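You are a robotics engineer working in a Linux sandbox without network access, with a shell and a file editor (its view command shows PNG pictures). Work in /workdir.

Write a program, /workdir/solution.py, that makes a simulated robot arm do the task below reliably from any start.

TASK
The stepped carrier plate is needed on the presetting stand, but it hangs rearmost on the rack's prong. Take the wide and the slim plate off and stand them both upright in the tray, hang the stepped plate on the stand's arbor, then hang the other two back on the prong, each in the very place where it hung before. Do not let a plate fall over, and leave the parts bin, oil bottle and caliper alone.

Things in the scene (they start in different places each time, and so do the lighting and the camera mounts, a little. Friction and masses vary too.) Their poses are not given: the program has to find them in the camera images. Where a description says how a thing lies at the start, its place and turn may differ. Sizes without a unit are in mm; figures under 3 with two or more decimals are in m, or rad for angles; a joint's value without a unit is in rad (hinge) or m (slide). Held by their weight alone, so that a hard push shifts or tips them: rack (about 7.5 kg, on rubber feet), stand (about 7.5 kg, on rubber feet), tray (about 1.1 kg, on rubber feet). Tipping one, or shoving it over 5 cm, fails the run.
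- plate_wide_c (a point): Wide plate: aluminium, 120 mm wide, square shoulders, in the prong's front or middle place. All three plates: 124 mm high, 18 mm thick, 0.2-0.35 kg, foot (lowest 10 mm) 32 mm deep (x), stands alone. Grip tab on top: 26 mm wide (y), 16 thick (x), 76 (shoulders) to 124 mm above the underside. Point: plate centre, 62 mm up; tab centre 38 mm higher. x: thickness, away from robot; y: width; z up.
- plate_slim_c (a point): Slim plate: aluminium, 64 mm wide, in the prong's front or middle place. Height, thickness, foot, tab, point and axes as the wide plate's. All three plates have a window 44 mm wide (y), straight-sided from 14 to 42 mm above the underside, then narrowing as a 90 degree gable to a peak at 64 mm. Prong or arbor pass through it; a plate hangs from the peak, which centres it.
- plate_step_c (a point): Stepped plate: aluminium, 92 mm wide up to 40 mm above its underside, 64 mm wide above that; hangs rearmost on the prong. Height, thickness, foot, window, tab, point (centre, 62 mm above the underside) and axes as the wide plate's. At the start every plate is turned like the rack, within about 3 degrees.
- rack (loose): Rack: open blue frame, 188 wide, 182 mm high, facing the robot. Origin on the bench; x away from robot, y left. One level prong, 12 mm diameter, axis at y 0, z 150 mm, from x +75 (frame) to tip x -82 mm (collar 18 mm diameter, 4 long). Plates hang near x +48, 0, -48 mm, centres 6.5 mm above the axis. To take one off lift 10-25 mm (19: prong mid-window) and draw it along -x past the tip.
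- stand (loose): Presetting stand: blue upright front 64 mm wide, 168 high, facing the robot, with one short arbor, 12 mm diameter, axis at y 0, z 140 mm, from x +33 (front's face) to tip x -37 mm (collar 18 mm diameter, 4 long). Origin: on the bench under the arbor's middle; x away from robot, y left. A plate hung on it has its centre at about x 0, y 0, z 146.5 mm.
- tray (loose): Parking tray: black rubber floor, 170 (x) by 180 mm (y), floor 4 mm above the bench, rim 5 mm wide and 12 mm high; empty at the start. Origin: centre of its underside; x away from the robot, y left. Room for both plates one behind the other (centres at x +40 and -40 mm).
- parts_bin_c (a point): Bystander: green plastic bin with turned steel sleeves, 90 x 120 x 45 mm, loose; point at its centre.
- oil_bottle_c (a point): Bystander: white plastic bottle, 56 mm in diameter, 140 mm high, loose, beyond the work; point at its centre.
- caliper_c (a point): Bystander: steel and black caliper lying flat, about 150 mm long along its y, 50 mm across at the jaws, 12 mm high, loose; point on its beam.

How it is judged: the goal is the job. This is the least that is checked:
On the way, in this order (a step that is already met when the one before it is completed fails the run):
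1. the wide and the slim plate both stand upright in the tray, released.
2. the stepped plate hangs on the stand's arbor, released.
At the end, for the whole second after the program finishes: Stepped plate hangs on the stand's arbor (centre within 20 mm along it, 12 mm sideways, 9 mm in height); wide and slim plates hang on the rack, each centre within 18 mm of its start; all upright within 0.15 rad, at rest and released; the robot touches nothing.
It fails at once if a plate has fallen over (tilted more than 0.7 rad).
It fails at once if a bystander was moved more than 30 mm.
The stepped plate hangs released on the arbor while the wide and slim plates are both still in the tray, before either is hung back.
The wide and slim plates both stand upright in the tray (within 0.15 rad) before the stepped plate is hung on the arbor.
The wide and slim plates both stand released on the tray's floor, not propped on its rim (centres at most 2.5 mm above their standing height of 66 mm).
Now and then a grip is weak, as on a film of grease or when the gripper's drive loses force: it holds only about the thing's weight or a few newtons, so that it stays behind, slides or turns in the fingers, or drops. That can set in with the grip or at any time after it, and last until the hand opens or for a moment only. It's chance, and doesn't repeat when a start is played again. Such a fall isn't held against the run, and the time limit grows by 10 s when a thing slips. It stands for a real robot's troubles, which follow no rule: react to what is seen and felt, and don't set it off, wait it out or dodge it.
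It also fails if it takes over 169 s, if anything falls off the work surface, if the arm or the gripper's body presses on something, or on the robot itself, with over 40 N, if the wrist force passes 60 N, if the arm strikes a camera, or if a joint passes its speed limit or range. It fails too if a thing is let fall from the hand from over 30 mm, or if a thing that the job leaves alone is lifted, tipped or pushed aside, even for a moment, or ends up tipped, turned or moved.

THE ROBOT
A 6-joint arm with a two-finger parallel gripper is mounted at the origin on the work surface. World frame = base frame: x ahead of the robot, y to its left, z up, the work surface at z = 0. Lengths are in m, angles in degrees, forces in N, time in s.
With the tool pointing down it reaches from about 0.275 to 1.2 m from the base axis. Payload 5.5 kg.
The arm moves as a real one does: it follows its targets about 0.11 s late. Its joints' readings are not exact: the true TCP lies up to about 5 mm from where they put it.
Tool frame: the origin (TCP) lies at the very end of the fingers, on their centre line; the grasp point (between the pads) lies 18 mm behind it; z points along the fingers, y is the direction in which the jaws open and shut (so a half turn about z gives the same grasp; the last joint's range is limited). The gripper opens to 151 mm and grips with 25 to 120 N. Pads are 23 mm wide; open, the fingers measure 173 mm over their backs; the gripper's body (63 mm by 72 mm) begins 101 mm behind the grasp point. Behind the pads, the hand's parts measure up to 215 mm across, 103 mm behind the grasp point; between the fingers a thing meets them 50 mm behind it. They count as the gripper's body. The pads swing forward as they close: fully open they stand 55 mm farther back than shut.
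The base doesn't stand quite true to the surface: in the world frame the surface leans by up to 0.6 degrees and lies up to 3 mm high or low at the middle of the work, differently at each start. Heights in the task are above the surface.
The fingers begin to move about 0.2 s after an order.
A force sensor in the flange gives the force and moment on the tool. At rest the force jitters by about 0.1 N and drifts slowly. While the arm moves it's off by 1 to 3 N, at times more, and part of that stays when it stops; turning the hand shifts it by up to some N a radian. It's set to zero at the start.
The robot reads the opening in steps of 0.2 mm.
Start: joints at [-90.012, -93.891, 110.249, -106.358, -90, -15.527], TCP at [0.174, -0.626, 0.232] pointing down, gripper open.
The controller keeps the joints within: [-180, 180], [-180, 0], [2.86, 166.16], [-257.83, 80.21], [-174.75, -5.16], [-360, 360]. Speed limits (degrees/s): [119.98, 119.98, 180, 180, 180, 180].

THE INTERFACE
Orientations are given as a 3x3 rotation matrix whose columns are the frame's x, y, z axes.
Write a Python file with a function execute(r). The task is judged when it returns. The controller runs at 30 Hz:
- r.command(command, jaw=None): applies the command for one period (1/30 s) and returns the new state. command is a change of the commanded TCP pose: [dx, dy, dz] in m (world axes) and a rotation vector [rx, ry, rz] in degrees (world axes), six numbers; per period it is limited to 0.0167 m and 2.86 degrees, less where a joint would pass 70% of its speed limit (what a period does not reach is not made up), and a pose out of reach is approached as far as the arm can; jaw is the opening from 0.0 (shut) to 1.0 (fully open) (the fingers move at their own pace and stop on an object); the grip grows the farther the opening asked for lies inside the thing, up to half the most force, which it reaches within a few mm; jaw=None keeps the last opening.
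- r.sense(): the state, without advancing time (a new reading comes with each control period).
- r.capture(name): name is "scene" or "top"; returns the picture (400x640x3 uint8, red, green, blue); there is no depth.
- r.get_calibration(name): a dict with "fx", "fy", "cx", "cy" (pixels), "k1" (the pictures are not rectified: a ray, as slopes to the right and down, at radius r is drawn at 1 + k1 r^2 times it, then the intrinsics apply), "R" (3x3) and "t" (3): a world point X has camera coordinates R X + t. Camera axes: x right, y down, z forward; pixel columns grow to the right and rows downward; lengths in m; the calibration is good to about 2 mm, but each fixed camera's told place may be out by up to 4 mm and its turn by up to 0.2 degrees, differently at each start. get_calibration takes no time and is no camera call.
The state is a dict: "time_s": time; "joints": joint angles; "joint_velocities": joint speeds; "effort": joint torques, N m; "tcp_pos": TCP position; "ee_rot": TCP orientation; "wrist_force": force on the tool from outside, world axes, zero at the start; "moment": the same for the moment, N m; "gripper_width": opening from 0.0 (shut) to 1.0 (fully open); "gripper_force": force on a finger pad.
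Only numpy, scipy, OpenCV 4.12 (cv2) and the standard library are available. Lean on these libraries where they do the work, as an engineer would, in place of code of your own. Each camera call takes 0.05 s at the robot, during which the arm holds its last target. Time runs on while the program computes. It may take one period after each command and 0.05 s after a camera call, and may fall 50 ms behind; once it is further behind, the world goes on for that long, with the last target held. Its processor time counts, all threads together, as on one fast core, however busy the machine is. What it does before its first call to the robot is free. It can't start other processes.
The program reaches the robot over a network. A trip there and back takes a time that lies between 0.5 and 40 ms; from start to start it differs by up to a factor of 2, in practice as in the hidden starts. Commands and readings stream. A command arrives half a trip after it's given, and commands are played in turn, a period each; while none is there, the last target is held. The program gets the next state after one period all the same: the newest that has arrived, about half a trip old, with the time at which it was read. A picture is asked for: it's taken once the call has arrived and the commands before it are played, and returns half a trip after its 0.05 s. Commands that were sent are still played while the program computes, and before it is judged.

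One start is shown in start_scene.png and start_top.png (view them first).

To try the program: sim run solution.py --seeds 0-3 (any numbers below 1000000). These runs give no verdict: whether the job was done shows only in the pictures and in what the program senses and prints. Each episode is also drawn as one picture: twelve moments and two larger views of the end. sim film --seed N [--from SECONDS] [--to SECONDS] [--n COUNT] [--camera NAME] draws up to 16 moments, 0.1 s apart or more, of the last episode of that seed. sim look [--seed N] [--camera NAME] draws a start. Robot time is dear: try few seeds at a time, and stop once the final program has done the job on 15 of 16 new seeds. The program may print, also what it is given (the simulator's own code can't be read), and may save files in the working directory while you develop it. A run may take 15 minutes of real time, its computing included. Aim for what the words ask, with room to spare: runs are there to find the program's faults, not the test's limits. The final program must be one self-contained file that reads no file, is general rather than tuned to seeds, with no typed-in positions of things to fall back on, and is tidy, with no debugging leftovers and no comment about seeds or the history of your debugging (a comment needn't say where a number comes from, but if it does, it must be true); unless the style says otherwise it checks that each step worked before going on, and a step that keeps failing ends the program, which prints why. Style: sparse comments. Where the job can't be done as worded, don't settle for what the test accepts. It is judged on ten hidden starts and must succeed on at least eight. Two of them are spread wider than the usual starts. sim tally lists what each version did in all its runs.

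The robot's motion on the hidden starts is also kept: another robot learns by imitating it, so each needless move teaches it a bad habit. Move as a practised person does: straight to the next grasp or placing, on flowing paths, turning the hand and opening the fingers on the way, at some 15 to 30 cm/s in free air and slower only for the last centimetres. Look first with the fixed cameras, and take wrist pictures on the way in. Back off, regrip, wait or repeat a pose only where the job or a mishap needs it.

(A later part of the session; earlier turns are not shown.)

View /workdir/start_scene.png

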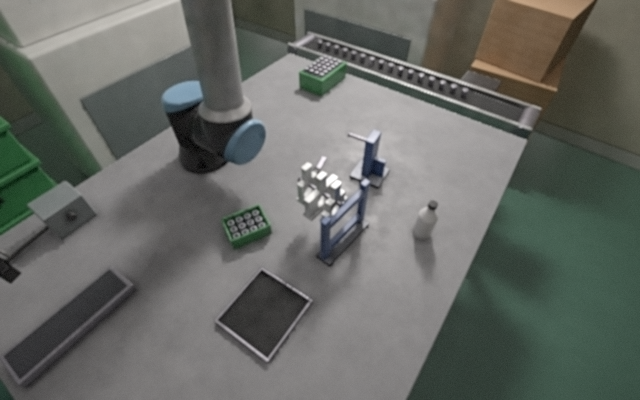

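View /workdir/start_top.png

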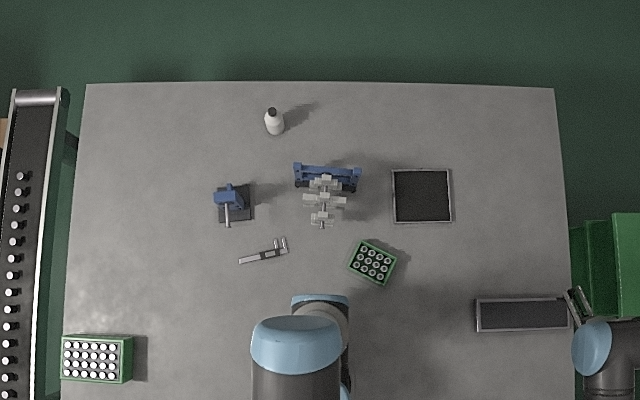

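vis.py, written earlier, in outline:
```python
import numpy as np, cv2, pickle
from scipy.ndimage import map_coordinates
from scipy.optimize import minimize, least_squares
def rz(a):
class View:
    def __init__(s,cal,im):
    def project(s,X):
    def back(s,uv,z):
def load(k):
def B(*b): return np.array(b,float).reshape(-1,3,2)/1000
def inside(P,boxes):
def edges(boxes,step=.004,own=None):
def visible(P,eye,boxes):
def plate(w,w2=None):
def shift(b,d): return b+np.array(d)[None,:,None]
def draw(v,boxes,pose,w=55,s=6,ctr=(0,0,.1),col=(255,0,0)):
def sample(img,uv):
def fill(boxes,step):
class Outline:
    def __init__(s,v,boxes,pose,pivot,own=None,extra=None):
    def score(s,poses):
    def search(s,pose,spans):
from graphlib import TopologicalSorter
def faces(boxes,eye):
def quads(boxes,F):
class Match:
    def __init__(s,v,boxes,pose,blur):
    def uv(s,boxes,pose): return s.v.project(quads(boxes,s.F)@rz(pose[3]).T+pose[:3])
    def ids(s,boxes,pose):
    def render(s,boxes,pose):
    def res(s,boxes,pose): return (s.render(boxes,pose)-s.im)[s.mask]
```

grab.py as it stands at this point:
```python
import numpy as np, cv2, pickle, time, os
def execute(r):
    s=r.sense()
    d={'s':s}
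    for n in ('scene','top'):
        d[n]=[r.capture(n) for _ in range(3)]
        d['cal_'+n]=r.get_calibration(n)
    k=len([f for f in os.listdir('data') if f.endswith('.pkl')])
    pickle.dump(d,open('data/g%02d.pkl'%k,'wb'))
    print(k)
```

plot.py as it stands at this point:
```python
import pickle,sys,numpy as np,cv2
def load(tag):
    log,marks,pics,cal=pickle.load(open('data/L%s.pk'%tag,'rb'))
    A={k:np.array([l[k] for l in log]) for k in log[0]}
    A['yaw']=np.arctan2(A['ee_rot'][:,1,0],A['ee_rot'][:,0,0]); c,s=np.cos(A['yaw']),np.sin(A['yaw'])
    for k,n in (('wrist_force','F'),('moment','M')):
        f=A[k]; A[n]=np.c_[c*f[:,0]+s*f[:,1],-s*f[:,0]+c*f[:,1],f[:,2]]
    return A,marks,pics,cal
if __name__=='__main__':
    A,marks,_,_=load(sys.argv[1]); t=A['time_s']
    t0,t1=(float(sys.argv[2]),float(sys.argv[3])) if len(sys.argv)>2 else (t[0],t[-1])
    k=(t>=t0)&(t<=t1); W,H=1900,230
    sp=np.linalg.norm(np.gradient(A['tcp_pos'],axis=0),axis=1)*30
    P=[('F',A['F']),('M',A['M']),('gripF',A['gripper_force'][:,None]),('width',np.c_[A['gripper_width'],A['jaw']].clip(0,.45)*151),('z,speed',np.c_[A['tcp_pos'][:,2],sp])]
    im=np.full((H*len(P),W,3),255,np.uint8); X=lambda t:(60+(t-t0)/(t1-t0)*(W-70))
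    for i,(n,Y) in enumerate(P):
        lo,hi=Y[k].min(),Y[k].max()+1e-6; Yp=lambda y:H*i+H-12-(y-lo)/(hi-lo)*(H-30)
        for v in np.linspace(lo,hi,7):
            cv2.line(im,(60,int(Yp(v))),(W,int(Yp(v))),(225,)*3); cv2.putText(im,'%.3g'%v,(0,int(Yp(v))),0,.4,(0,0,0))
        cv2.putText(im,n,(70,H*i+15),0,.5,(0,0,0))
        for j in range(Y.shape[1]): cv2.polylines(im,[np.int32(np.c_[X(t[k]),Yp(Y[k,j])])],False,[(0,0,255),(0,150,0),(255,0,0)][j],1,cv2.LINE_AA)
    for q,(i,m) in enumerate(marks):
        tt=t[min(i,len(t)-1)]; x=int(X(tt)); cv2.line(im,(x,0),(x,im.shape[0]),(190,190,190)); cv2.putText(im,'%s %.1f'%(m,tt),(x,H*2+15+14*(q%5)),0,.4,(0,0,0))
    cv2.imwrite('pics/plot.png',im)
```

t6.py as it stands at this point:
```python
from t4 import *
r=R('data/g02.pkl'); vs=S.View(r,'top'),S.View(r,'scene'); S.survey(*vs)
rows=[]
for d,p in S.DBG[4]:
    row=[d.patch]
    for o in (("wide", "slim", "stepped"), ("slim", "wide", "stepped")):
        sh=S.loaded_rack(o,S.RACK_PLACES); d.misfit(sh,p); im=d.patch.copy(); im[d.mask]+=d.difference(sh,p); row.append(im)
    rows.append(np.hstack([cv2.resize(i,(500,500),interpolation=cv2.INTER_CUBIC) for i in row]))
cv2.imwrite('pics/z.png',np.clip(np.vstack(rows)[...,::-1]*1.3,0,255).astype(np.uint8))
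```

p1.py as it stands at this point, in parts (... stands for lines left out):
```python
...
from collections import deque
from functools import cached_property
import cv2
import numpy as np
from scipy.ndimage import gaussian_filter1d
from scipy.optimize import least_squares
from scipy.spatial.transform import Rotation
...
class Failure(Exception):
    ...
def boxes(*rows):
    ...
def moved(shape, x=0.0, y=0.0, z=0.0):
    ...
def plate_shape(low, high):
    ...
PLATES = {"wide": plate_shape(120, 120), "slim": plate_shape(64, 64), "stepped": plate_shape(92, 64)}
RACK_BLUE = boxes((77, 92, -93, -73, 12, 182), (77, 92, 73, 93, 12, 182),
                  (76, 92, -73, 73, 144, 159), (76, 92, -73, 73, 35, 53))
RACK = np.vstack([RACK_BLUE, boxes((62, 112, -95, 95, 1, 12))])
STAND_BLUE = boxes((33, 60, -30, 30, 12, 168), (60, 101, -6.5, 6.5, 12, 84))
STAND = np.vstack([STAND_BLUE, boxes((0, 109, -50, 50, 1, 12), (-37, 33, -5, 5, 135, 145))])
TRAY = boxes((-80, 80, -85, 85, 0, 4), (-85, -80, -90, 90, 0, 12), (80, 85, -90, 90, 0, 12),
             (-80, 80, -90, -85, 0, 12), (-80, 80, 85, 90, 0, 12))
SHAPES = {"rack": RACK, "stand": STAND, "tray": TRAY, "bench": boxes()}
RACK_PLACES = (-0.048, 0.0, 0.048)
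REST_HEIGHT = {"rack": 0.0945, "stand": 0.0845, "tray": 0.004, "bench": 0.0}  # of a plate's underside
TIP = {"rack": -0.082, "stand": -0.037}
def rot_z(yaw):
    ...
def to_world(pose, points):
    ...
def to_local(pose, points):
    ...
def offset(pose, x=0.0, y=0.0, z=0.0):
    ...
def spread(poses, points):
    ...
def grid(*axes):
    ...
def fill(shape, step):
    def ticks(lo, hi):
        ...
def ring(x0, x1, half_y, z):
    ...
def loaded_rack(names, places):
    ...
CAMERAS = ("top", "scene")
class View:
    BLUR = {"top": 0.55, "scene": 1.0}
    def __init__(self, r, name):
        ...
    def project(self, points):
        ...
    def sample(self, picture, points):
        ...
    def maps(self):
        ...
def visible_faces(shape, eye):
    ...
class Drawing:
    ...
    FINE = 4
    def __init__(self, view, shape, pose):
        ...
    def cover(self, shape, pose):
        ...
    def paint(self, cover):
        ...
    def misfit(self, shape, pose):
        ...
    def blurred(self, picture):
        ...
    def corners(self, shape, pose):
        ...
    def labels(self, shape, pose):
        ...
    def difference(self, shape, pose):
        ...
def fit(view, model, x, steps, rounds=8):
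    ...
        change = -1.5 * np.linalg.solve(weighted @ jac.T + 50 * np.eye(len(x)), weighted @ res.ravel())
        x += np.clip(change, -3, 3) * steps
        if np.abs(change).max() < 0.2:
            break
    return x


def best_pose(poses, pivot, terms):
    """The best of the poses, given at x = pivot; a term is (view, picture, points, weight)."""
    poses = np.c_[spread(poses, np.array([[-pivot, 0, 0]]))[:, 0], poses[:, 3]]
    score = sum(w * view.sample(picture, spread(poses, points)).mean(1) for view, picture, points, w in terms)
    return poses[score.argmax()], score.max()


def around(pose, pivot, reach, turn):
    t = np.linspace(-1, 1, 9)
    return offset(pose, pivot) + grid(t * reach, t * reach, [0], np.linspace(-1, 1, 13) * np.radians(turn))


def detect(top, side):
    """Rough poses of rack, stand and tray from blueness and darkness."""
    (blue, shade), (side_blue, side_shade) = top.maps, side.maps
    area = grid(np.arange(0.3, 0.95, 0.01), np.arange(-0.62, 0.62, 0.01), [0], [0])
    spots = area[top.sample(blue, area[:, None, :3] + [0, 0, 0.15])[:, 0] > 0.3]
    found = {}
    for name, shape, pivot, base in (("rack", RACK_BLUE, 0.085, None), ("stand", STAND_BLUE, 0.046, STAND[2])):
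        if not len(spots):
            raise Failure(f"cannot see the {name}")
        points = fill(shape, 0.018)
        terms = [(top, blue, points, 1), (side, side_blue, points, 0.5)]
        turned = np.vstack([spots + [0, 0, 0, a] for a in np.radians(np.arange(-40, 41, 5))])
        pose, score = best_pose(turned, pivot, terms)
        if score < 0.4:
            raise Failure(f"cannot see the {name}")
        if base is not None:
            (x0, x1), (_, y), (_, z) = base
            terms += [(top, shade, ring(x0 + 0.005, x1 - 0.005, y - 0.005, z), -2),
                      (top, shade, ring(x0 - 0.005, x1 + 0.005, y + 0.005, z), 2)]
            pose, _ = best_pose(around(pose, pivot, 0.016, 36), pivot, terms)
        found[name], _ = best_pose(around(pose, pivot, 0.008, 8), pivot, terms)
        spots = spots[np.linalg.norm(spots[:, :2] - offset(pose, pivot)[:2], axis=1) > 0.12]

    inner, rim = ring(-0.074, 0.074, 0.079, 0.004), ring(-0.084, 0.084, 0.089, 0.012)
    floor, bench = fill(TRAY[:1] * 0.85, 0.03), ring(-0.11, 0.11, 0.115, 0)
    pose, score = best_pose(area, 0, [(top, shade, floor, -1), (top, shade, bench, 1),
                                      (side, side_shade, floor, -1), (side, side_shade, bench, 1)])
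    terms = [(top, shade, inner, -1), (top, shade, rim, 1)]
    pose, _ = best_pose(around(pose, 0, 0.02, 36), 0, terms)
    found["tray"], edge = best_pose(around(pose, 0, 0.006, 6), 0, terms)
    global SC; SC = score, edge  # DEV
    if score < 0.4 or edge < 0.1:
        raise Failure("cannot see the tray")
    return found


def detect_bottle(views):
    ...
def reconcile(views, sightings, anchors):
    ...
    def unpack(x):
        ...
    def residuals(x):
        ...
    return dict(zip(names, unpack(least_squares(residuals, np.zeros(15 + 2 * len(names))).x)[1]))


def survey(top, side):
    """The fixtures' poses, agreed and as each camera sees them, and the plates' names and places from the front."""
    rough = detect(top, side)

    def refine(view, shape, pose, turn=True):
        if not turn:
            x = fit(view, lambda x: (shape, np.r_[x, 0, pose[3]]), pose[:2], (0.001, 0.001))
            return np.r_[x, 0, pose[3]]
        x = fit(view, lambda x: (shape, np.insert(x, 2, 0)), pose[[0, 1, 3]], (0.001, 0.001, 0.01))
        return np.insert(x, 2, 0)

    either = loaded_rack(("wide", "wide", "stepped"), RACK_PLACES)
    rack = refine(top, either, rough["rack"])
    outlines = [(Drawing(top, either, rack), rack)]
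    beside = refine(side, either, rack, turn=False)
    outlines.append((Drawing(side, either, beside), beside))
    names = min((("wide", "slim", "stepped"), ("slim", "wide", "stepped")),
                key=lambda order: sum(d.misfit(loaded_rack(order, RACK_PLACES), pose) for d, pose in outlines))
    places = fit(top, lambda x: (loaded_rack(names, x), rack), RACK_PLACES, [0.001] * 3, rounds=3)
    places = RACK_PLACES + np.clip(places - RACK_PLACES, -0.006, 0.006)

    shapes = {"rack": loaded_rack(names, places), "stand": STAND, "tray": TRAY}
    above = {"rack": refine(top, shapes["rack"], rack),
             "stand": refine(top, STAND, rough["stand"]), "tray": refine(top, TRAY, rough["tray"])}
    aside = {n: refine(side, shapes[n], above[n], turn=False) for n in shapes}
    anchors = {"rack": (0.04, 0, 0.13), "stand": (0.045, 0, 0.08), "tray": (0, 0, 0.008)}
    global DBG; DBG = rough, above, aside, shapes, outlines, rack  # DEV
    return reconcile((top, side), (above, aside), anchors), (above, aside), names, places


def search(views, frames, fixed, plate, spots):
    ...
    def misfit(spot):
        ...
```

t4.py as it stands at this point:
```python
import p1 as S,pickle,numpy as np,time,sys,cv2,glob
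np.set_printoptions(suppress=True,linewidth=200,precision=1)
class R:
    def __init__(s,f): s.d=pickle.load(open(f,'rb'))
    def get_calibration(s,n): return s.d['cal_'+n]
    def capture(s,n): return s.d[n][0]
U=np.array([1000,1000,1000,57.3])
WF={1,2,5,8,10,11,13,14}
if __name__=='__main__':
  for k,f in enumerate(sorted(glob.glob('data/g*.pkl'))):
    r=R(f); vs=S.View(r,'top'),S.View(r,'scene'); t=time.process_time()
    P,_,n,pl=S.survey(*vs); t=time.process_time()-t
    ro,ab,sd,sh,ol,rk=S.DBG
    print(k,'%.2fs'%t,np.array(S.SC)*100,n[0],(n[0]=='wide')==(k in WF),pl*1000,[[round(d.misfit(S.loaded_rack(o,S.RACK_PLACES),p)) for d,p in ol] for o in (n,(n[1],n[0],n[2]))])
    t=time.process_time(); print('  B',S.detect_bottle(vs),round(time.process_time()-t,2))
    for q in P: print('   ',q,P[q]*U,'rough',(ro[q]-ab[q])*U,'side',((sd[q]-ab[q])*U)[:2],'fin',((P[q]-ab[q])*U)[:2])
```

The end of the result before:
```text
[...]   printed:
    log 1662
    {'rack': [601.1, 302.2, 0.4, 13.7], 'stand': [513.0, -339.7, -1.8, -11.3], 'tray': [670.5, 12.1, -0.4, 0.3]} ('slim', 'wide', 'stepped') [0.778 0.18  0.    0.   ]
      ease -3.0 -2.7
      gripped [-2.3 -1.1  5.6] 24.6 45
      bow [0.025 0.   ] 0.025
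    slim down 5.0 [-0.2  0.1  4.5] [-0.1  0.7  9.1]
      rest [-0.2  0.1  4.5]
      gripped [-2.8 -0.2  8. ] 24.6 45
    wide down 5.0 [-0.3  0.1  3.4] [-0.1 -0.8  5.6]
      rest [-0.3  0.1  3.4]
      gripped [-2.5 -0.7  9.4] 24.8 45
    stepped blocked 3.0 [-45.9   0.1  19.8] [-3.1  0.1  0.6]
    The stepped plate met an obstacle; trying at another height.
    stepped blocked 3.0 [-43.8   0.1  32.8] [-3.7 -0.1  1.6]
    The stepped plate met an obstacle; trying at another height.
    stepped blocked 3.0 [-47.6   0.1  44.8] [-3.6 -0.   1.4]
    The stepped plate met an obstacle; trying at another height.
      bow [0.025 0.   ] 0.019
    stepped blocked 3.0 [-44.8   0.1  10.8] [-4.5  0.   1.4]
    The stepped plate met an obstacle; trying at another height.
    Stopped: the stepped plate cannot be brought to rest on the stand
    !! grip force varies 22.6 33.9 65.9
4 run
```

```bash
cd /workdir; cat > t7.py <<'E'
from t4 import *
import vis
class RL:
    def __init__(s,tag):
        _,_,s.p,s.c=pickle.load(open('data/L%s.pk'%tag,'rb'))
    def get_calibration(s,n): return s.c[n]
    def capture(s,n): return [im for m,_,im in s.p if m==n][0]
if __name__=='__main__':
    r=RL('1662'); vs=S.View(r,'top'),S.View(r,'scene'); P=S.survey(*vs)[0]
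    ro,ab,sd=S.DBG[:3]; print([x['stand']*U for x in (ro,ab,sd,P)])
    V=[vis.View(r.c[n],r.capture(n)) for n in ('top','scene')]
    m=vs[0].maps; c=vs[0].project(S.to_world(ab['stand'],(.04,0,.09))).round()
    ex=[cv2.resize(cv2.getRectSubPix(np.float32(x),(81,81),tuple(c)),(600,600))[...,None].repeat(3,2).clip(0,255).astype(np.uint8) for x in (m[0]*255,m[1]*140+180)]
    cv2.imwrite('pics/z.png',np.vstack([np.hstack([vis.draw(V[0],S.STAND,x['stand'],40,ctr=(.04,0,.09)) for x in (ro,ab)]+[ex[0]]),np.hstack([vis.draw(V[1],S.STAND,x['stand'],40,ctr=(.04,0,.09)) for x in (ab,sd)]+[ex[1]])])[...,::-1])
E
python3 t7.py; python3 plot.py 20e2 20.5 27
```

View /workdir/pics/z.png

View /workdir/pics/plot.png

```text
[array([ 508.5, -337.1,    0. ,   -8.7]), array([ 510.9, -337.2,    0. ,  -11.3]), array([ 514.7, -341.4,    0. ,  -11.3]), array([ 513. , -339.7,   -1.8,  -11.3])]
```

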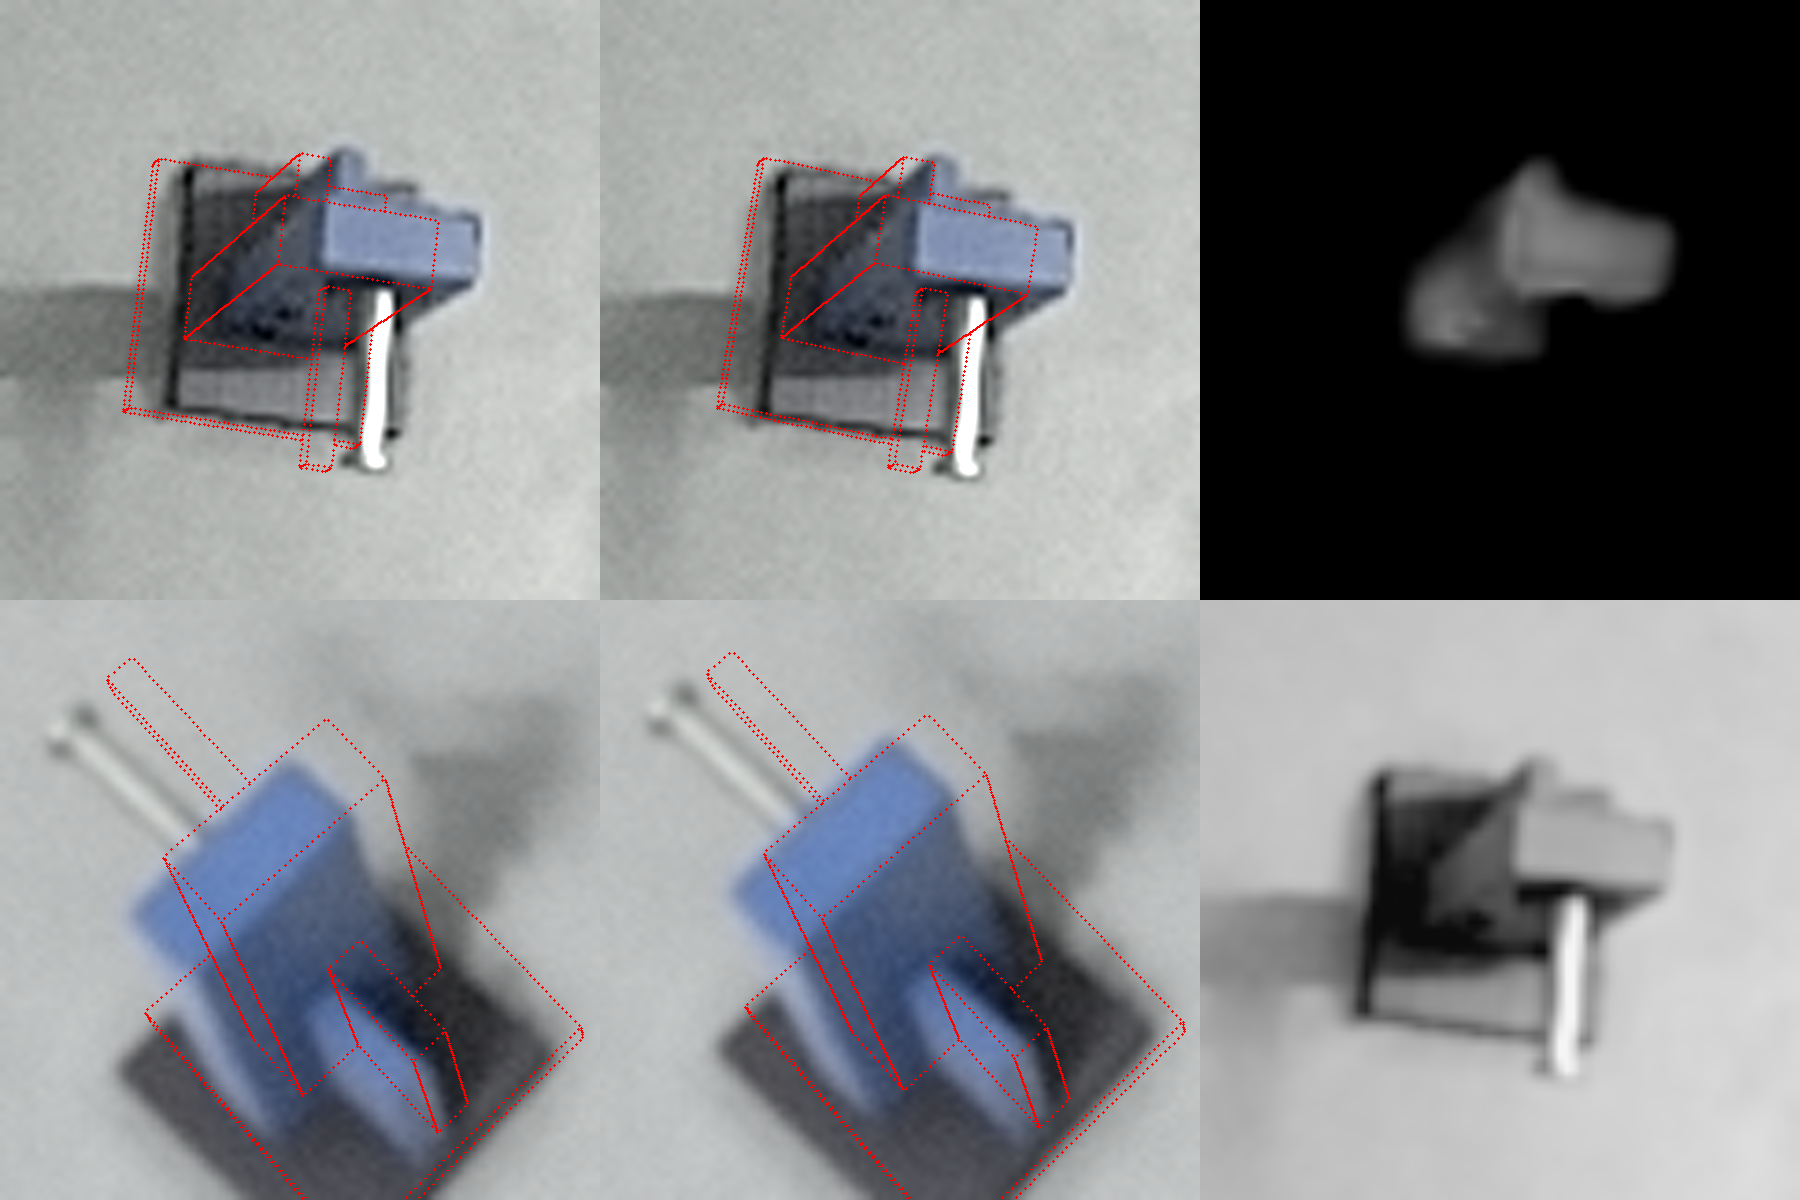

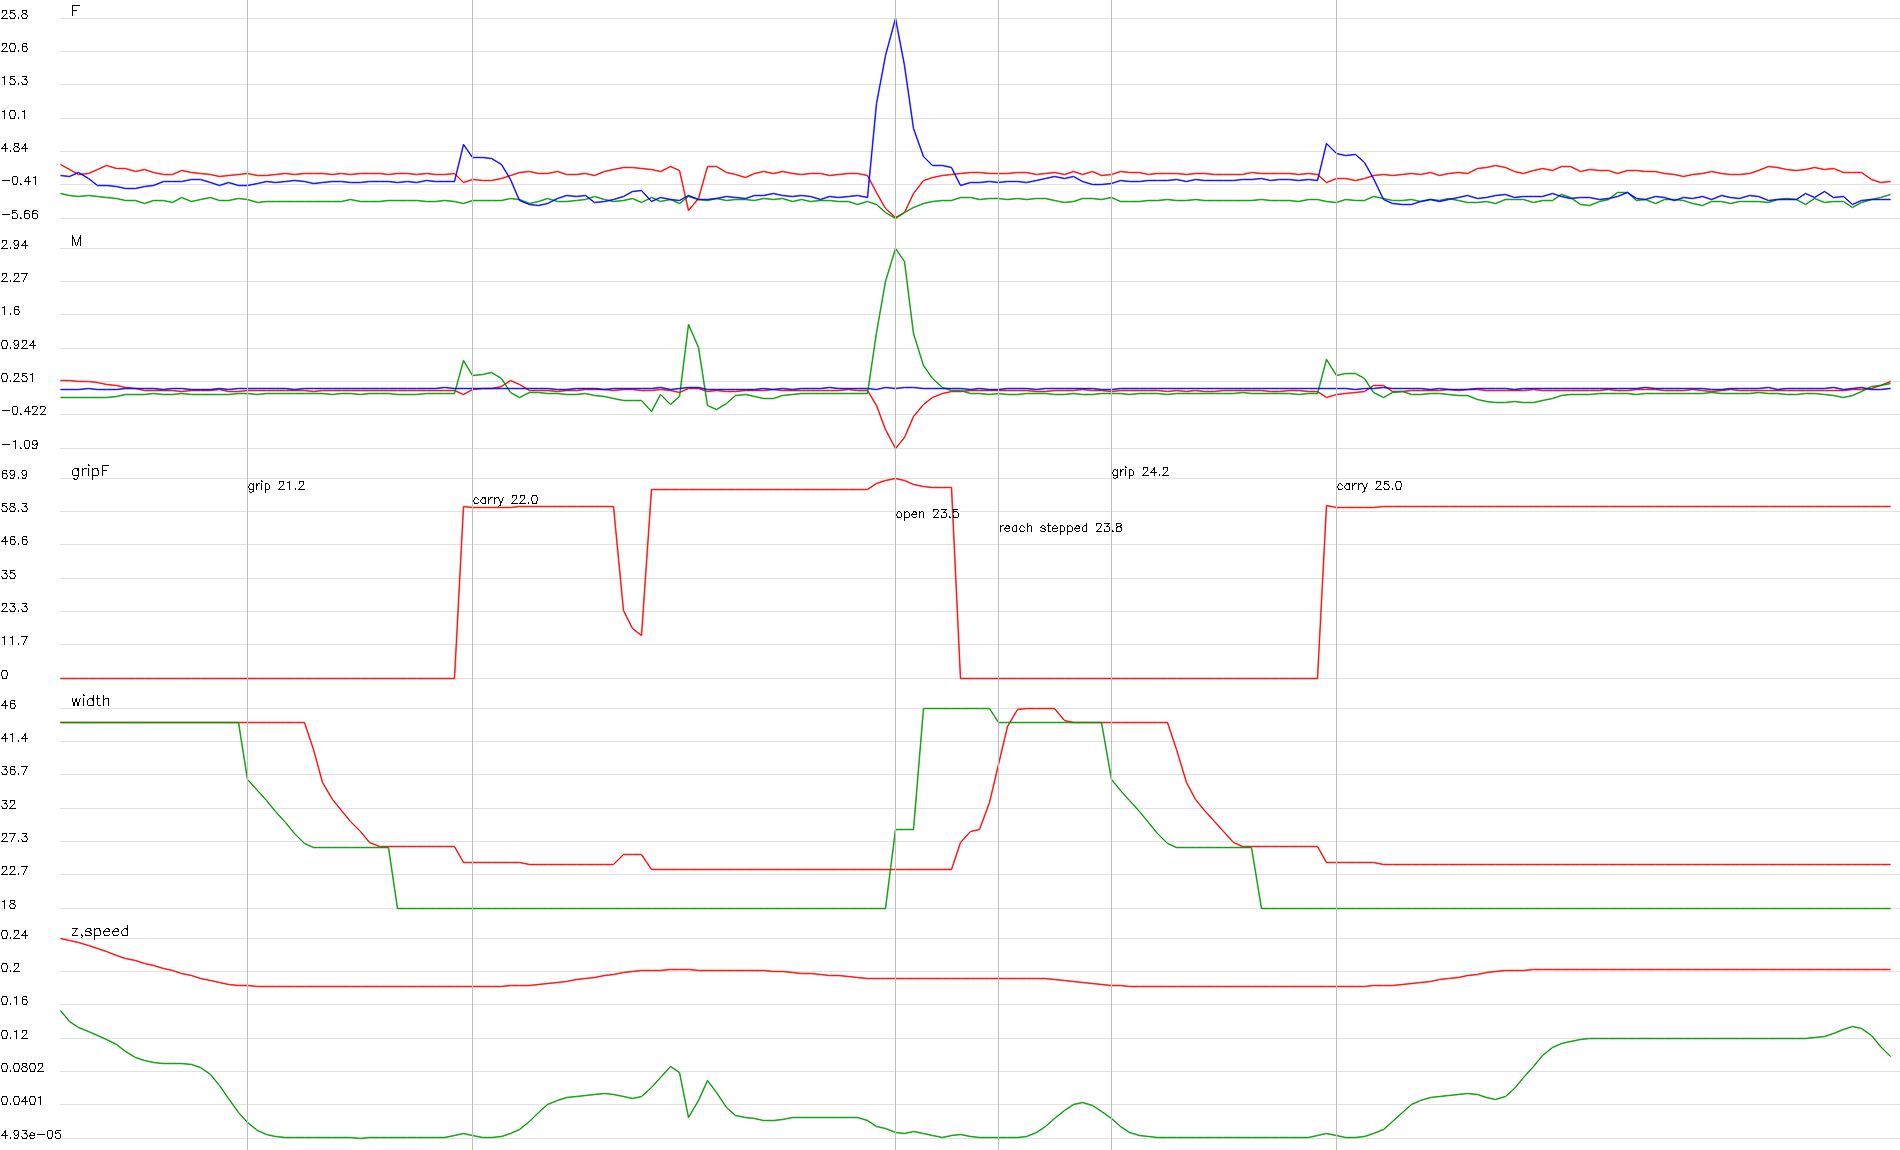

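```bash
cd /workdir; cat > grab.py <<'E'
import numpy as np, pickle, zlib
def execute(r):
    d={}
    for n in ('top','scene'):
        d[n]=[r.capture(n)]; d['cal_'+n]=r.get_calibration(n)
    tag='%04x'%(zlib.crc32(np.array(d['cal_top']['t']).tobytes())&0xffff)
    pickle.dump(d,open('data/gx%s.pkl'%tag,'wb')); print(tag)
E
sim run grab.py --seeds 100-139 | grep -vE "peaks|printed" | paste - - | awk '{printf "%s%s ",$2,$6}'; python3 - <<'E'
s=open('p1.py').read()
a=s.index("def detect(top"); b=s.index("    inner, rim =")
s=s[:a]+'''def match_blue(views, shape, pose, pivot):
    """Turn and shift the shape's silhouette onto the blue in the pictures. Returns a pose for each view."""
    results = []
    for yaw in np.radians(np.arange(-42, 43, 3)):
        turned = offset(np.r_[offset(pose, pivot)[:3], yaw], -pivot)
        total, poses = 0, []
        for view in views:
            hulls = [view.project(to_world(turned, grid(*box))) for box in shape]
            low, high = np.floor(np.min(hulls, (0, 1))) - 5, np.ceil(np.max(hulls, (0, 1))) + 6
            mask = np.zeros(np.int32(high - low)[::-1], np.uint8)
            for hull in hulls:
                cv2.fillConvexPoly(mask, cv2.convexHull(np.int32((hull - low) * 16)), 255, shift=4)
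            patch = cv2.getRectSubPix(view.maps[0], tuple(np.int32(high - low) + 16), tuple((low + high - 1) / 2))
            match = cv2.matchTemplate(patch, cv2.GaussianBlur(np.float32(mask), (0, 0), 1.2), cv2.TM_CCOEFF_NORMED)
            _, score, _, where = cv2.minMaxLoc(match)
            uv = view.project(to_world(turned, [(pivot, 0, 0.1)]) + 0.001 * np.eye(3)[[2, 0, 1]] * [1, 1, 0])
            total += score
            poses.append(turned + np.r_[0.001 * np.linalg.solve((uv[1:] - uv[0]).T, np.array(where) - 8), 0, 0])
        results.append((total, poses))
    return max(results, key=lambda result: result[0])[1]


def detect(top, side):
    """Rough poses of rack, stand and tray in each view, from blueness and darkness."""
    (blue, shade), (side_blue, side_shade) = top.maps, side.maps
    area = grid(np.arange(0.3, 0.95, 0.01), np.arange(-0.62, 0.62, 0.01), [0], [0])
    spots = area[top.sample(blue, area[:, None, :3] + [0, 0, 0.15])[:, 0] > 0.2]
    found = {}
    for name, shape, pivot in (("rack", RACK_BLUE, 0.085), ("stand", STAND_BLUE, 0.046)):
        if not len(spots):
            raise Failure(f"cannot see the {name}")
        points = fill(shape, 0.018)
        turned = np.vstack([spots + [0, 0, 0, a] for a in np.radians(np.arange(-40, 41, 5))])
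        pose, score = best_pose(turned, pivot, [(top, blue, points, 1), (side, side_blue, points, 0.5)])
        if score < 0.25:
            raise Failure(f"cannot see the {name}")
        found[name] = match_blue((top, side), shape, pose, pivot)
        spots = spots[np.linalg.norm(spots[:, :2] - offset(pose, pivot)[:2], axis=1) > 0.12]

'''+s[b:]
s=s.replace('''    found["tray"], edge = best_pose(around(pose, 0, 0.006, 6), 0, terms)
''','''    pose, edge = best_pose(around(pose, 0, 0.006, 6), 0, terms)
    found["tray"] = [pose, pose]
''')
a=s.index("    def refine(view"); b=s.index("    anchors = {")
s=s[:a]+'''    either = loaded_rack(("wide", "wide", "stepped"), RACK_PLACES)
    rack = [refine(view, either, pose) for view, pose in zip(views, rough["rack"])]
    outlines = [Drawing(view, either, pose) for view, pose in zip(views, rack)]
    names = min((("wide", "slim", "stepped"), ("slim", "wide", "stepped")),
                key=lambda order: sum(d.misfit(loaded_rack(order, RACK_PLACES), p) for d, p in zip(outlines, rack)))
    places = fit(top, lambda x: (loaded_rack(names, x), rack[0]), RACK_PLACES, [0.001] * 3, rounds=3)
    places = RACK_PLACES + np.clip(places - RACK_PLACES, -0.005, 0.005)

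    seen = {"rack": agree(views, "rack", loaded_rack(names, places), rack, 0.085),
            "stand": agree(views, "stand", STAND, rough["stand"], 0.046),
            "tray": agree(views, "tray", TRAY, rough["tray"], 0)}
    above, aside = ({name: poses[i] for name, poses in seen.items()} for i in range(2))
'''+s[b:]
s=s.replace('''    rough = detect(top, side)

''','''    views = top, side
    rough = detect(top, side)
''')
s=s.replace("DBG = rough, above, aside, shapes, outlines, rack","DBG = rough, above, aside")
s=s.replace('''def best_pose(''','''def refine(view, shape, pose):
    x = fit(view, lambda x: (shape, np.insert(x, 2, 0)), pose[[0, 1, 3]], (0.001, 0.001, 0.01))
    return np.insert(x, 2, 0)


def agree(views, name, shape, poses, pivot):
    """Fit the shape in each view. If the views disagree, fit again from further starts."""
    def apart(a, b):
        return max(np.linalg.norm(offset(a, pivot)[:2] - offset(b, pivot)[:2]) / 0.016, abs(a[3] - b[3]) / 0.04)

    poses = [refine(view, shape, pose) for view, pose in zip(views, poses)]
    if apart(*poses) > 1:
        print('  retry', name, round(apart(*poses), 1))  # DEV
        starts = [offset(offset(pose, pivot) + [0, 0, 0, turn], -pivot) for pose in poses for turn in (-0.12, 0, 0.12)]
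        for i, view in enumerate(views):
            outline = Drawing(view, shape + [-0.01, 0.01], poses[i])
            poses[i] = min((refine(view, shape, start) for start in starts), key=lambda p: outline.misfit(shape, p))
    if apart(*poses) > 2.5:
        raise Failure(f"the cameras disagree about the {name}")
    return poses


def best_pose(''')
open('p1.py','w').write(s)
E
cat > t8.py <<'E'
from t7 import *
from multiprocessing import Pool
import io,contextlib
def one(f):
    r=R(f) if f.endswith('pkl') else RL(f[6:10]); vs=S.View(r,'top'),S.View(r,'scene'); t=time.process_time(); o=io.StringIO()
    try:
        with contextlib.redirect_stdout(o): P,_,n,pl=S.survey(*vs)
    except S.Failure as e: return f+' FAIL '+str(e)
    ro,ab,sd=S.DBG; t=time.process_time()-t
    fm=lambda v:'%5.1f %5.1f %5.1f'%tuple((v*U)[[0,1,3]])
    return '%-12s %.1fs %s '%(f[5:],t,n[0])+' | '.join('%s r %s d %s'%(q[0],fm(ro[q][0]-ab[q]),fm(sd[q]-ab[q])) for q in P)+' '+o.getvalue().replace('\n','')
if __name__=='__main__':
    print('\n'.join(Pool(4).map(one,sorted(glob.glob('data/g*.pkl'))+['data/L1662.pk'])))
E
echo; OMP_NUM_THREADS=1 python3 t8.py
```

```text
100:2700 101:ea4c 102:dfd4 103:3640 104:f4eb 105:c3e9 106:0d17 107:63cd 108:0b24 109:9d1f 110:e1dc 111:db4b 112:9d95 113:fc4f 114:99b6 115:9c69 116:e1f7 117:290f 118:fa4c 119:1f2c 120:2568 121:3d87 122:fdfb 123:f3d6 124:1d72 125:12c8 126:bb8d 127:effb 128:c025 129:fa1d 130:bb89 131:2ae1 132:c930 133:4715 134:8458 135:d1f6 136:e003 137:4b03 138:571a 139:2f0e run 
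g00.pkl      1.7s slim r r   1.9   2.5   1.0 d -11.0   7.9   0.2 | s r   3.9  -2.9   2.8 d  -7.2   0.2  -1.4 | t r   1.3   0.1  -0.3 d  -4.2  -0.4  -0.0   retry stand 1.4
g01.pkl      1.5s wide r r   0.6  -1.7  -0.1 d   4.9  -9.0  -0.5 | s r  -0.5  -4.2   4.1 d   4.4 -12.8   0.3 | t r   0.4  -0.3   0.5 d   2.5  -1.3   0.1   retry stand 1.5
g02.pkl      0.9s wide r r   1.5  -2.5   1.6 d  -5.6   0.0   0.3 | s r   1.4  -0.8   2.1 d  -4.9  -1.2  -0.1 | t r  -0.2  -0.4   0.0 d  -6.4   2.7  -1.1 
g03.pkl      0.9s slim r r  -0.1  -3.9   1.4 d   0.7   0.4   0.6 | s r  -0.1  -3.7   2.2 d   0.3  -6.2   1.7 | t r   1.2   0.9   0.3 d  -0.0   0.4  -0.2 
g04.pkl      0.6s slim r r  -1.1   1.3  -0.5 d  -2.7   6.7  -0.2 | s r   0.3  -3.3   3.8 d   0.7   7.7  -2.2 | t r  -0.1   0.9  -0.2 d  -0.3   2.6   1.2 
g05.pkl      1.5s wide r r   2.8   0.8   0.8 d  -3.0  -1.2   0.3 | s r  -1.5  -8.8  10.9 d   1.2  -1.6   0.9 | t r   0.3   0.2  -0.4 d   3.3   1.4   0.7   retry stand 2.0
g06.pkl      0.6s slim r r   1.0   2.0   0.2 d   0.3   4.1  -0.1 | s r   6.9   0.4  -0.2 d   1.5   3.7   0.2 | t r   0.9  -1.9  -0.1 d   1.7   3.6  -0.0 
g07.pkl      0.6s slim r r   2.1   3.5  -0.1 d  -1.2   4.4  -0.4 | s r   2.2  -4.0   3.6 d  -1.0   1.5   0.2 | t r   1.1   0.3  -0.1 d  -0.4   2.5   0.3 
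g08.pkl      0.9s wide r r   0.1   0.4  -0.3 d   5.7  -3.9   0.2 | s r   3.2  -6.9   7.3 d   6.0  -8.3   0.6 | t r   0.2  -0.2  -0.6 d   0.2   0.4   0.1 
g09.pkl      1.2s slim r r   2.1  -2.4   1.6 d  -7.0   0.1   0.4 | s r   0.5  -0.1   4.1 d  -5.1   0.4   0.0 | t r   0.9   0.6  -0.4 d  -5.3   0.5  -0.6 
g10.pkl      1.0s wide r r   1.4   3.3   0.8 d  -0.4   5.1   0.1 | s r   4.0  -3.8   4.0 d   3.0   4.3  -0.3 | t r  -0.1  -0.1  -0.1 d   2.3   3.2   0.4 
g11.pkl      0.9s wide r r   0.5   1.6  -0.9 d   2.5  -4.8   0.5 | s r   2.2   1.9  -2.7 d   4.3  -7.8   1.5 | t r   1.3   0.1  -0.1 d   2.8  -1.8   0.4 
g12.pkl      0.8s slim r r   0.5  -1.2   1.1 d   2.2 -10.2   0.8 | s r   0.9   0.3   0.3 d   1.3  -2.3   0.0 | t r   1.5   0.4   0.6 d   0.7  -2.1   0.4 
g13.pkl      1.1s wide r r   0.9   2.6  -1.1 d  -4.5  -2.7  -0.1 | s r   2.3  -7.7   6.0 d  -3.0  -1.6  -0.3 | t r   1.6   0.6  -0.3 d  -3.0  -0.6  -0.4   retry stand 1.1
g14.pkl      0.9s wide r r   1.5  -6.3   2.1 d  -0.6  -0.3   0.1 | s r   4.2  -3.3   4.8 d   0.4   1.3  -0.0 | t r   2.0  -0.2  -0.5 d   0.5   1.0   0.3 
g15.pkl      0.8s slim r r   0.1  -1.0   0.3 d   2.1  -5.4  -0.0 | s r   3.1  -3.6   3.8 d   3.6  -3.0  -1.6 | t r   1.0  -1.4   0.4 d   3.2  -0.8   0.3 
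gx0b24.pkl   0.6s wide r r   0.7   0.8  -0.3 d  -3.5   3.7  -0.1 | s r   1.3   0.9   0.2 d  -2.2   1.9   0.4 | t r   2.0  -0.2   0.3 d  -3.1   3.1   0.2 
gx0d17.pkl   0.6s wide r r   1.0   0.5   1.9 d  -3.6   4.9   1.2 | s r   4.4  -3.3   4.9 d  -2.3   4.1   0.4 | t r   0.7   0.2  -0.4 d  -1.1   0.7  -0.0 
gx12c8.pkl   0.7s slim r r   2.2  -4.1   1.2 d   2.0  -3.8   0.2 | s r   4.3  -2.6   5.1 d   1.8  -1.9   0.2 | t r   0.7   0.8  -0.0 d   3.1  -5.7   0.0 
gx1d72.pkl   0.7s slim r r   2.4  -4.4   1.3 d  -7.2   4.7  -0.2 | s r   5.7  -0.1   1.4 d  -8.6   5.3   0.5 | t r   0.3   1.1  -0.1 d  -6.4   5.5   0.3 
gx1f2c.pkl   0.9s slim r r   1.4   0.2  -0.5 d  -0.7  -9.7   0.2 | s r   2.4  -2.8   1.7 d  -0.5 -10.3  -0.1 | t r   0.4   0.5   0.6 d  -1.7   0.3   0.0 
gx2568.pkl   2.7s wide r r   0.2   3.4  -1.9 d   0.8  -0.1   0.1 | s r   0.4  -4.6   4.7 d  -0.2   1.0  -0.8 | t r   0.5   0.2  -0.4 d   1.9   0.7   0.3   retry rack 1.2  retry stand 1.1
gx2700.pkl   0.8s slim r r   4.8   3.9  -0.1 d   5.5   5.6  -0.3 | s r   2.5  -1.9   4.8 d   6.9   5.5  -0.1 | t r   2.1  -0.8  -0.2 d   3.3  -1.1  -0.2 
gx290f.pkl   0.6s slim r r  -0.2   0.1  -0.2 d  -0.3  -4.1   0.7 | s r  -1.1   1.3   1.6 d   0.9  -4.4  -0.1 | t r   1.9   0.8   0.5 d  -2.3  -0.6   0.2 
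gx2ae1.pkl   1.0s slim r r   1.3   2.4  -0.7 d   6.8  -0.3   0.1 | s r   5.1  -9.0  10.2 d   7.5   0.2  -0.4 | t r   0.8  -1.0   0.5 d   1.7   2.0  -0.3 
gx2f0e.pkl   1.0s slim r r  -1.0  -4.0   1.2 d  -5.1   6.0  -0.6 | s r   4.7   2.2  -3.7 d  -2.8   2.7  -0.5 | t r   1.2   0.7   0.5 d  -2.9   8.9   1.8 
gx3640.pkl   2.6s slim r r   3.2   1.6   0.3 d  -0.2 -18.8   0.4 | s r   1.7  -2.7   3.6 d   0.3 -16.2   0.8 | t r   0.2  -0.7  -0.1 d  -0.1  -2.3  -0.1   retry rack 1.1
gx3d87.pkl   1.0s slim r r   2.5  -0.2   0.3 d   3.5   7.2  -0.1 | s r   2.4   0.9  -0.4 d   6.1   6.6  -0.5 | t r   0.6   0.9   0.5 d   2.0   6.3   0.1 
gx4715.pkl   1.0s slim r r  -0.1  -5.4   1.9 d   0.7   1.0   0.1 | s r   2.8  -1.4   3.4 d   0.5   2.7   0.5 | t r   1.1   1.6  -0.0 d   2.2  -3.7   0.4 
gx4b03.pkl   0.6s slim r r   0.7   0.1   0.2 d  -1.5  -6.4  -0.0 | s r   3.7   2.9  -1.1 d  -0.9  -8.8  -0.9 | t r   1.7  -1.2  -0.2 d  -1.7   0.9   0.2 
gx571a.pkl   0.5s slim r r  -0.2   2.2  -0.2 d  -2.4  -3.1  -0.0 | s r   4.0   3.2  -1.9 d  -3.1  -2.3   0.3 | t r   2.5   0.2  -0.3 d  -3.2  -2.8  -0.4 
gx63cd.pkl   0.5s wide r r   1.4   0.6   1.1 d   3.3  -1.5   0.5 | s r   1.8  -0.3   1.1 d   3.0   3.1  -0.3 | t r   0.9  -0.6  -0.1 d   2.3   3.9  -0.0 
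gx8458.pkl   0.6s wide r r   2.8  -1.6   0.9 d   1.8  -1.4  -0.3 | s r   1.5  -0.5   2.0 d   0.4  -1.5  -0.9 | t r   0.3  -0.2  -0.3 d   2.4   0.0   0.5 
gx99b6.pkl   1.4s wide r r   1.4  -0.8   0.0 d   0.3  10.2   0.2 | s r   4.5  -8.7   7.8 d   2.9  11.5   1.3 | t r   0.2   0.8   0.5 d  -0.3   2.8  -0.1   retry stand 2.0
gx9c69.pkl   0.8s wide r r   5.0  -8.9   2.5 d   3.3  -6.1  -0.1 | s r   1.9  -5.7   6.7 d   3.5 -11.7  -0.3 | t r   1.3   0.1  -0.3 d   1.7  -3.5   0.6 
gx9d1f.pkl   0.7s slim r r   0.4   3.3  -1.1 d   3.8  11.3   0.2 | s r   4.2   0.4  -0.0 d   0.9  11.3   1.0 | t r   1.2  -1.6  -0.1 d   0.8   4.8   0.1 
gx9d95.pkl   0.6s slim r r   1.0   0.5   0.1 d   3.1  -8.5  -0.1 | s r   2.5  -7.8   7.9 d   3.2 -11.0  -1.5 | t r   0.7  -1.3   0.4 d   1.0  -1.7  -0.1 
gxbb89.pkl   1.4s wide r r   3.1   1.3  -0.1 d  -5.8  -2.4   0.1 | s r   6.9 -13.3  14.6 d  -5.5  -0.8   0.5 | t r   0.6  -1.3  -0.3 d  -4.5  -2.3   0.2   retry stand 3.3
gxbb8d.pkl   2.7s wide r r  -0.3  -2.2   0.7 d  -0.4   7.7   0.1 | s r   1.9   1.1   1.1 d   1.5   7.9  -0.7 | t r   0.8  -2.2  -0.2 d  -2.2   0.8  -0.2   retry rack 1.1
gxc025.pkl   0.8s wide r r  -0.4   3.7  -0.7 d   1.0   3.3  -0.3 | s r   3.5  -4.0   3.0 d   0.9  -1.8   0.2 | t r   1.1  -1.8   0.3 d   1.0   1.7  -0.5 
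gxc3e9.pkl   0.7s wide r r   0.1  -2.4   0.8 d -10.7  -6.9   0.1 | s r   2.6   1.6   1.1 d -10.6  -1.6  -1.9 | t r   1.9   1.3   0.4 d  -4.6  -2.9   0.9 
gxc930.pkl   0.6s wide r r  -0.1  -0.5   0.8 d  -5.1   2.8   0.1 | s r   6.3  -3.5   4.5 d  -4.5   2.5  -0.5 | t r   0.6  -0.4   0.0 d  -4.6  -0.2  -0.0 
gxd1f6.pkl   1.2s slim r r   2.0  -7.3   2.0 d  -0.6   7.5  -0.3 | s r   5.4  -8.7  10.3 d   2.7   3.8   1.4 | t r   0.3  -0.2  -0.3 d   0.9   4.6  -0.9   retry stand 2.1
gxdb4b.pkl   0.6s wide r r   2.5   1.4   0.8 d  -2.5   6.9  -0.4 | s r   0.7  -0.1   0.9 d  -3.2   7.1  -0.2 | t r   0.8  -1.7   0.6 d  -0.3  -0.5   0.4 
gxdfd4.pkl   0.7s slim r r   1.8  -2.1  -0.4 d  -5.5  -5.5   0.3 | s r   5.7  -2.7   3.9 d  -6.9  -2.7  -0.4 | t r   0.6   0.3  -0.3 d  -3.9  -3.4   0.7 
gxe003.pkl   0.6s slim r r   1.9  -3.7   0.7 d   1.0  -7.3   0.2 | s r   3.4  -3.3   4.9 d   1.8 -10.1   0.5 | t r   1.3   1.0  -0.0 d   0.9  -7.1  -0.3 
gxe1dc.pkl   0.7s slim r r   1.1   3.2  -1.3 d  13.0  -2.3  -0.4 | s r   7.7  -7.1   6.9 d  12.6  -3.1  -1.4 | t r   1.9  -1.0   0.3 d   5.4  -1.7   0.1 
gxe1f7.pkl   0.6s wide r r   2.7  -0.8   0.7 d   1.0  -2.3   0.3 | s r   4.3  -0.6  -0.4 d   2.1   0.5  -1.4 | t r  -0.2   1.1  -0.5 d   2.5  -2.3  -0.3 
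gxea4c.pkl   0.9s wide r r   4.0   1.6   1.3 d   2.7  -1.8   0.0 | s r   1.3   4.2  -3.0 d   1.3  -0.9   1.1 | t r   1.3  -0.9  -0.1 d   0.4   1.0   0.1 
gxeffb.pkl   0.9s wide r r   2.8   6.1  -2.0 d  -4.0   0.1  -0.3 | s r   0.4  -2.1   3.6 d  -5.1  -1.7   0.3 | t r   1.3  -2.4  -0.2 d  -3.4  -1.8   0.3 
gxf3d6.pkl   0.9s wide r r   0.7  -1.4   0.6 d  -4.2  -1.4  -0.3 | s r   3.6   5.5  -4.6 d  -3.3  -3.9  -0.5 | t r   0.8   0.6   0.5 d  -4.4   1.4   0.1 
gxf4eb.pkl   0.9s slim r r   1.1  -0.5   1.3 d   7.0  -4.3   0.1 | s r   2.5  -3.0   3.4 d   7.8  -6.7  -0.1 | t r   0.5  -1.8   0.0 d   1.3  -2.2  -0.6 
gxfa1d.pkl   0.7s wide r r   2.2  -6.4   3.0 d   2.9  -5.0   0.1 | s r   3.7  -4.6   5.1 d   3.4  -5.9   0.6 | t r   0.3   0.1  -0.0 d   2.4  -1.3   0.5 
gxfa4c.pkl   0.6s slim r r   2.8  -0.6  -0.0 d  -1.5  -7.1   0.6 | s r   2.9  -0.8   2.3 d   0.5  -5.4  -0.4 | t r   1.2  -1.1  -0.3 d  -1.8  -8.9   0.4 
gxfc4f.pkl   0.6s slim r r   2.0  -1.8   0.7 d  -7.7  -0.0   0.2 | s r   1.3  -2.7   2.1 d  -7.3  -0.8   0.1 | t r   0.6  -0.0   0.0 d  -6.5   1.2   0.1 
gxfdfb.pkl   0.5s slim r r  -0.6   0.5  -0.1 d   5.3  -2.3   0.0 | s r   7.5  -2.1   0.7 d   6.8  -0.2  -1.3 | t r   0.4  -0.4  -0.2 d  -0.6   0.1  -0.1 
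L1662.pk     0.6s slim r r   0.5  -1.2   1.1 d   2.1 -10.3   0.7 | s r   1.0   0.8   0.2 d   1.0  -1.9   0.0 | t r   1.4   0.4   0.7 d   0.6  -2.0   0.6
```

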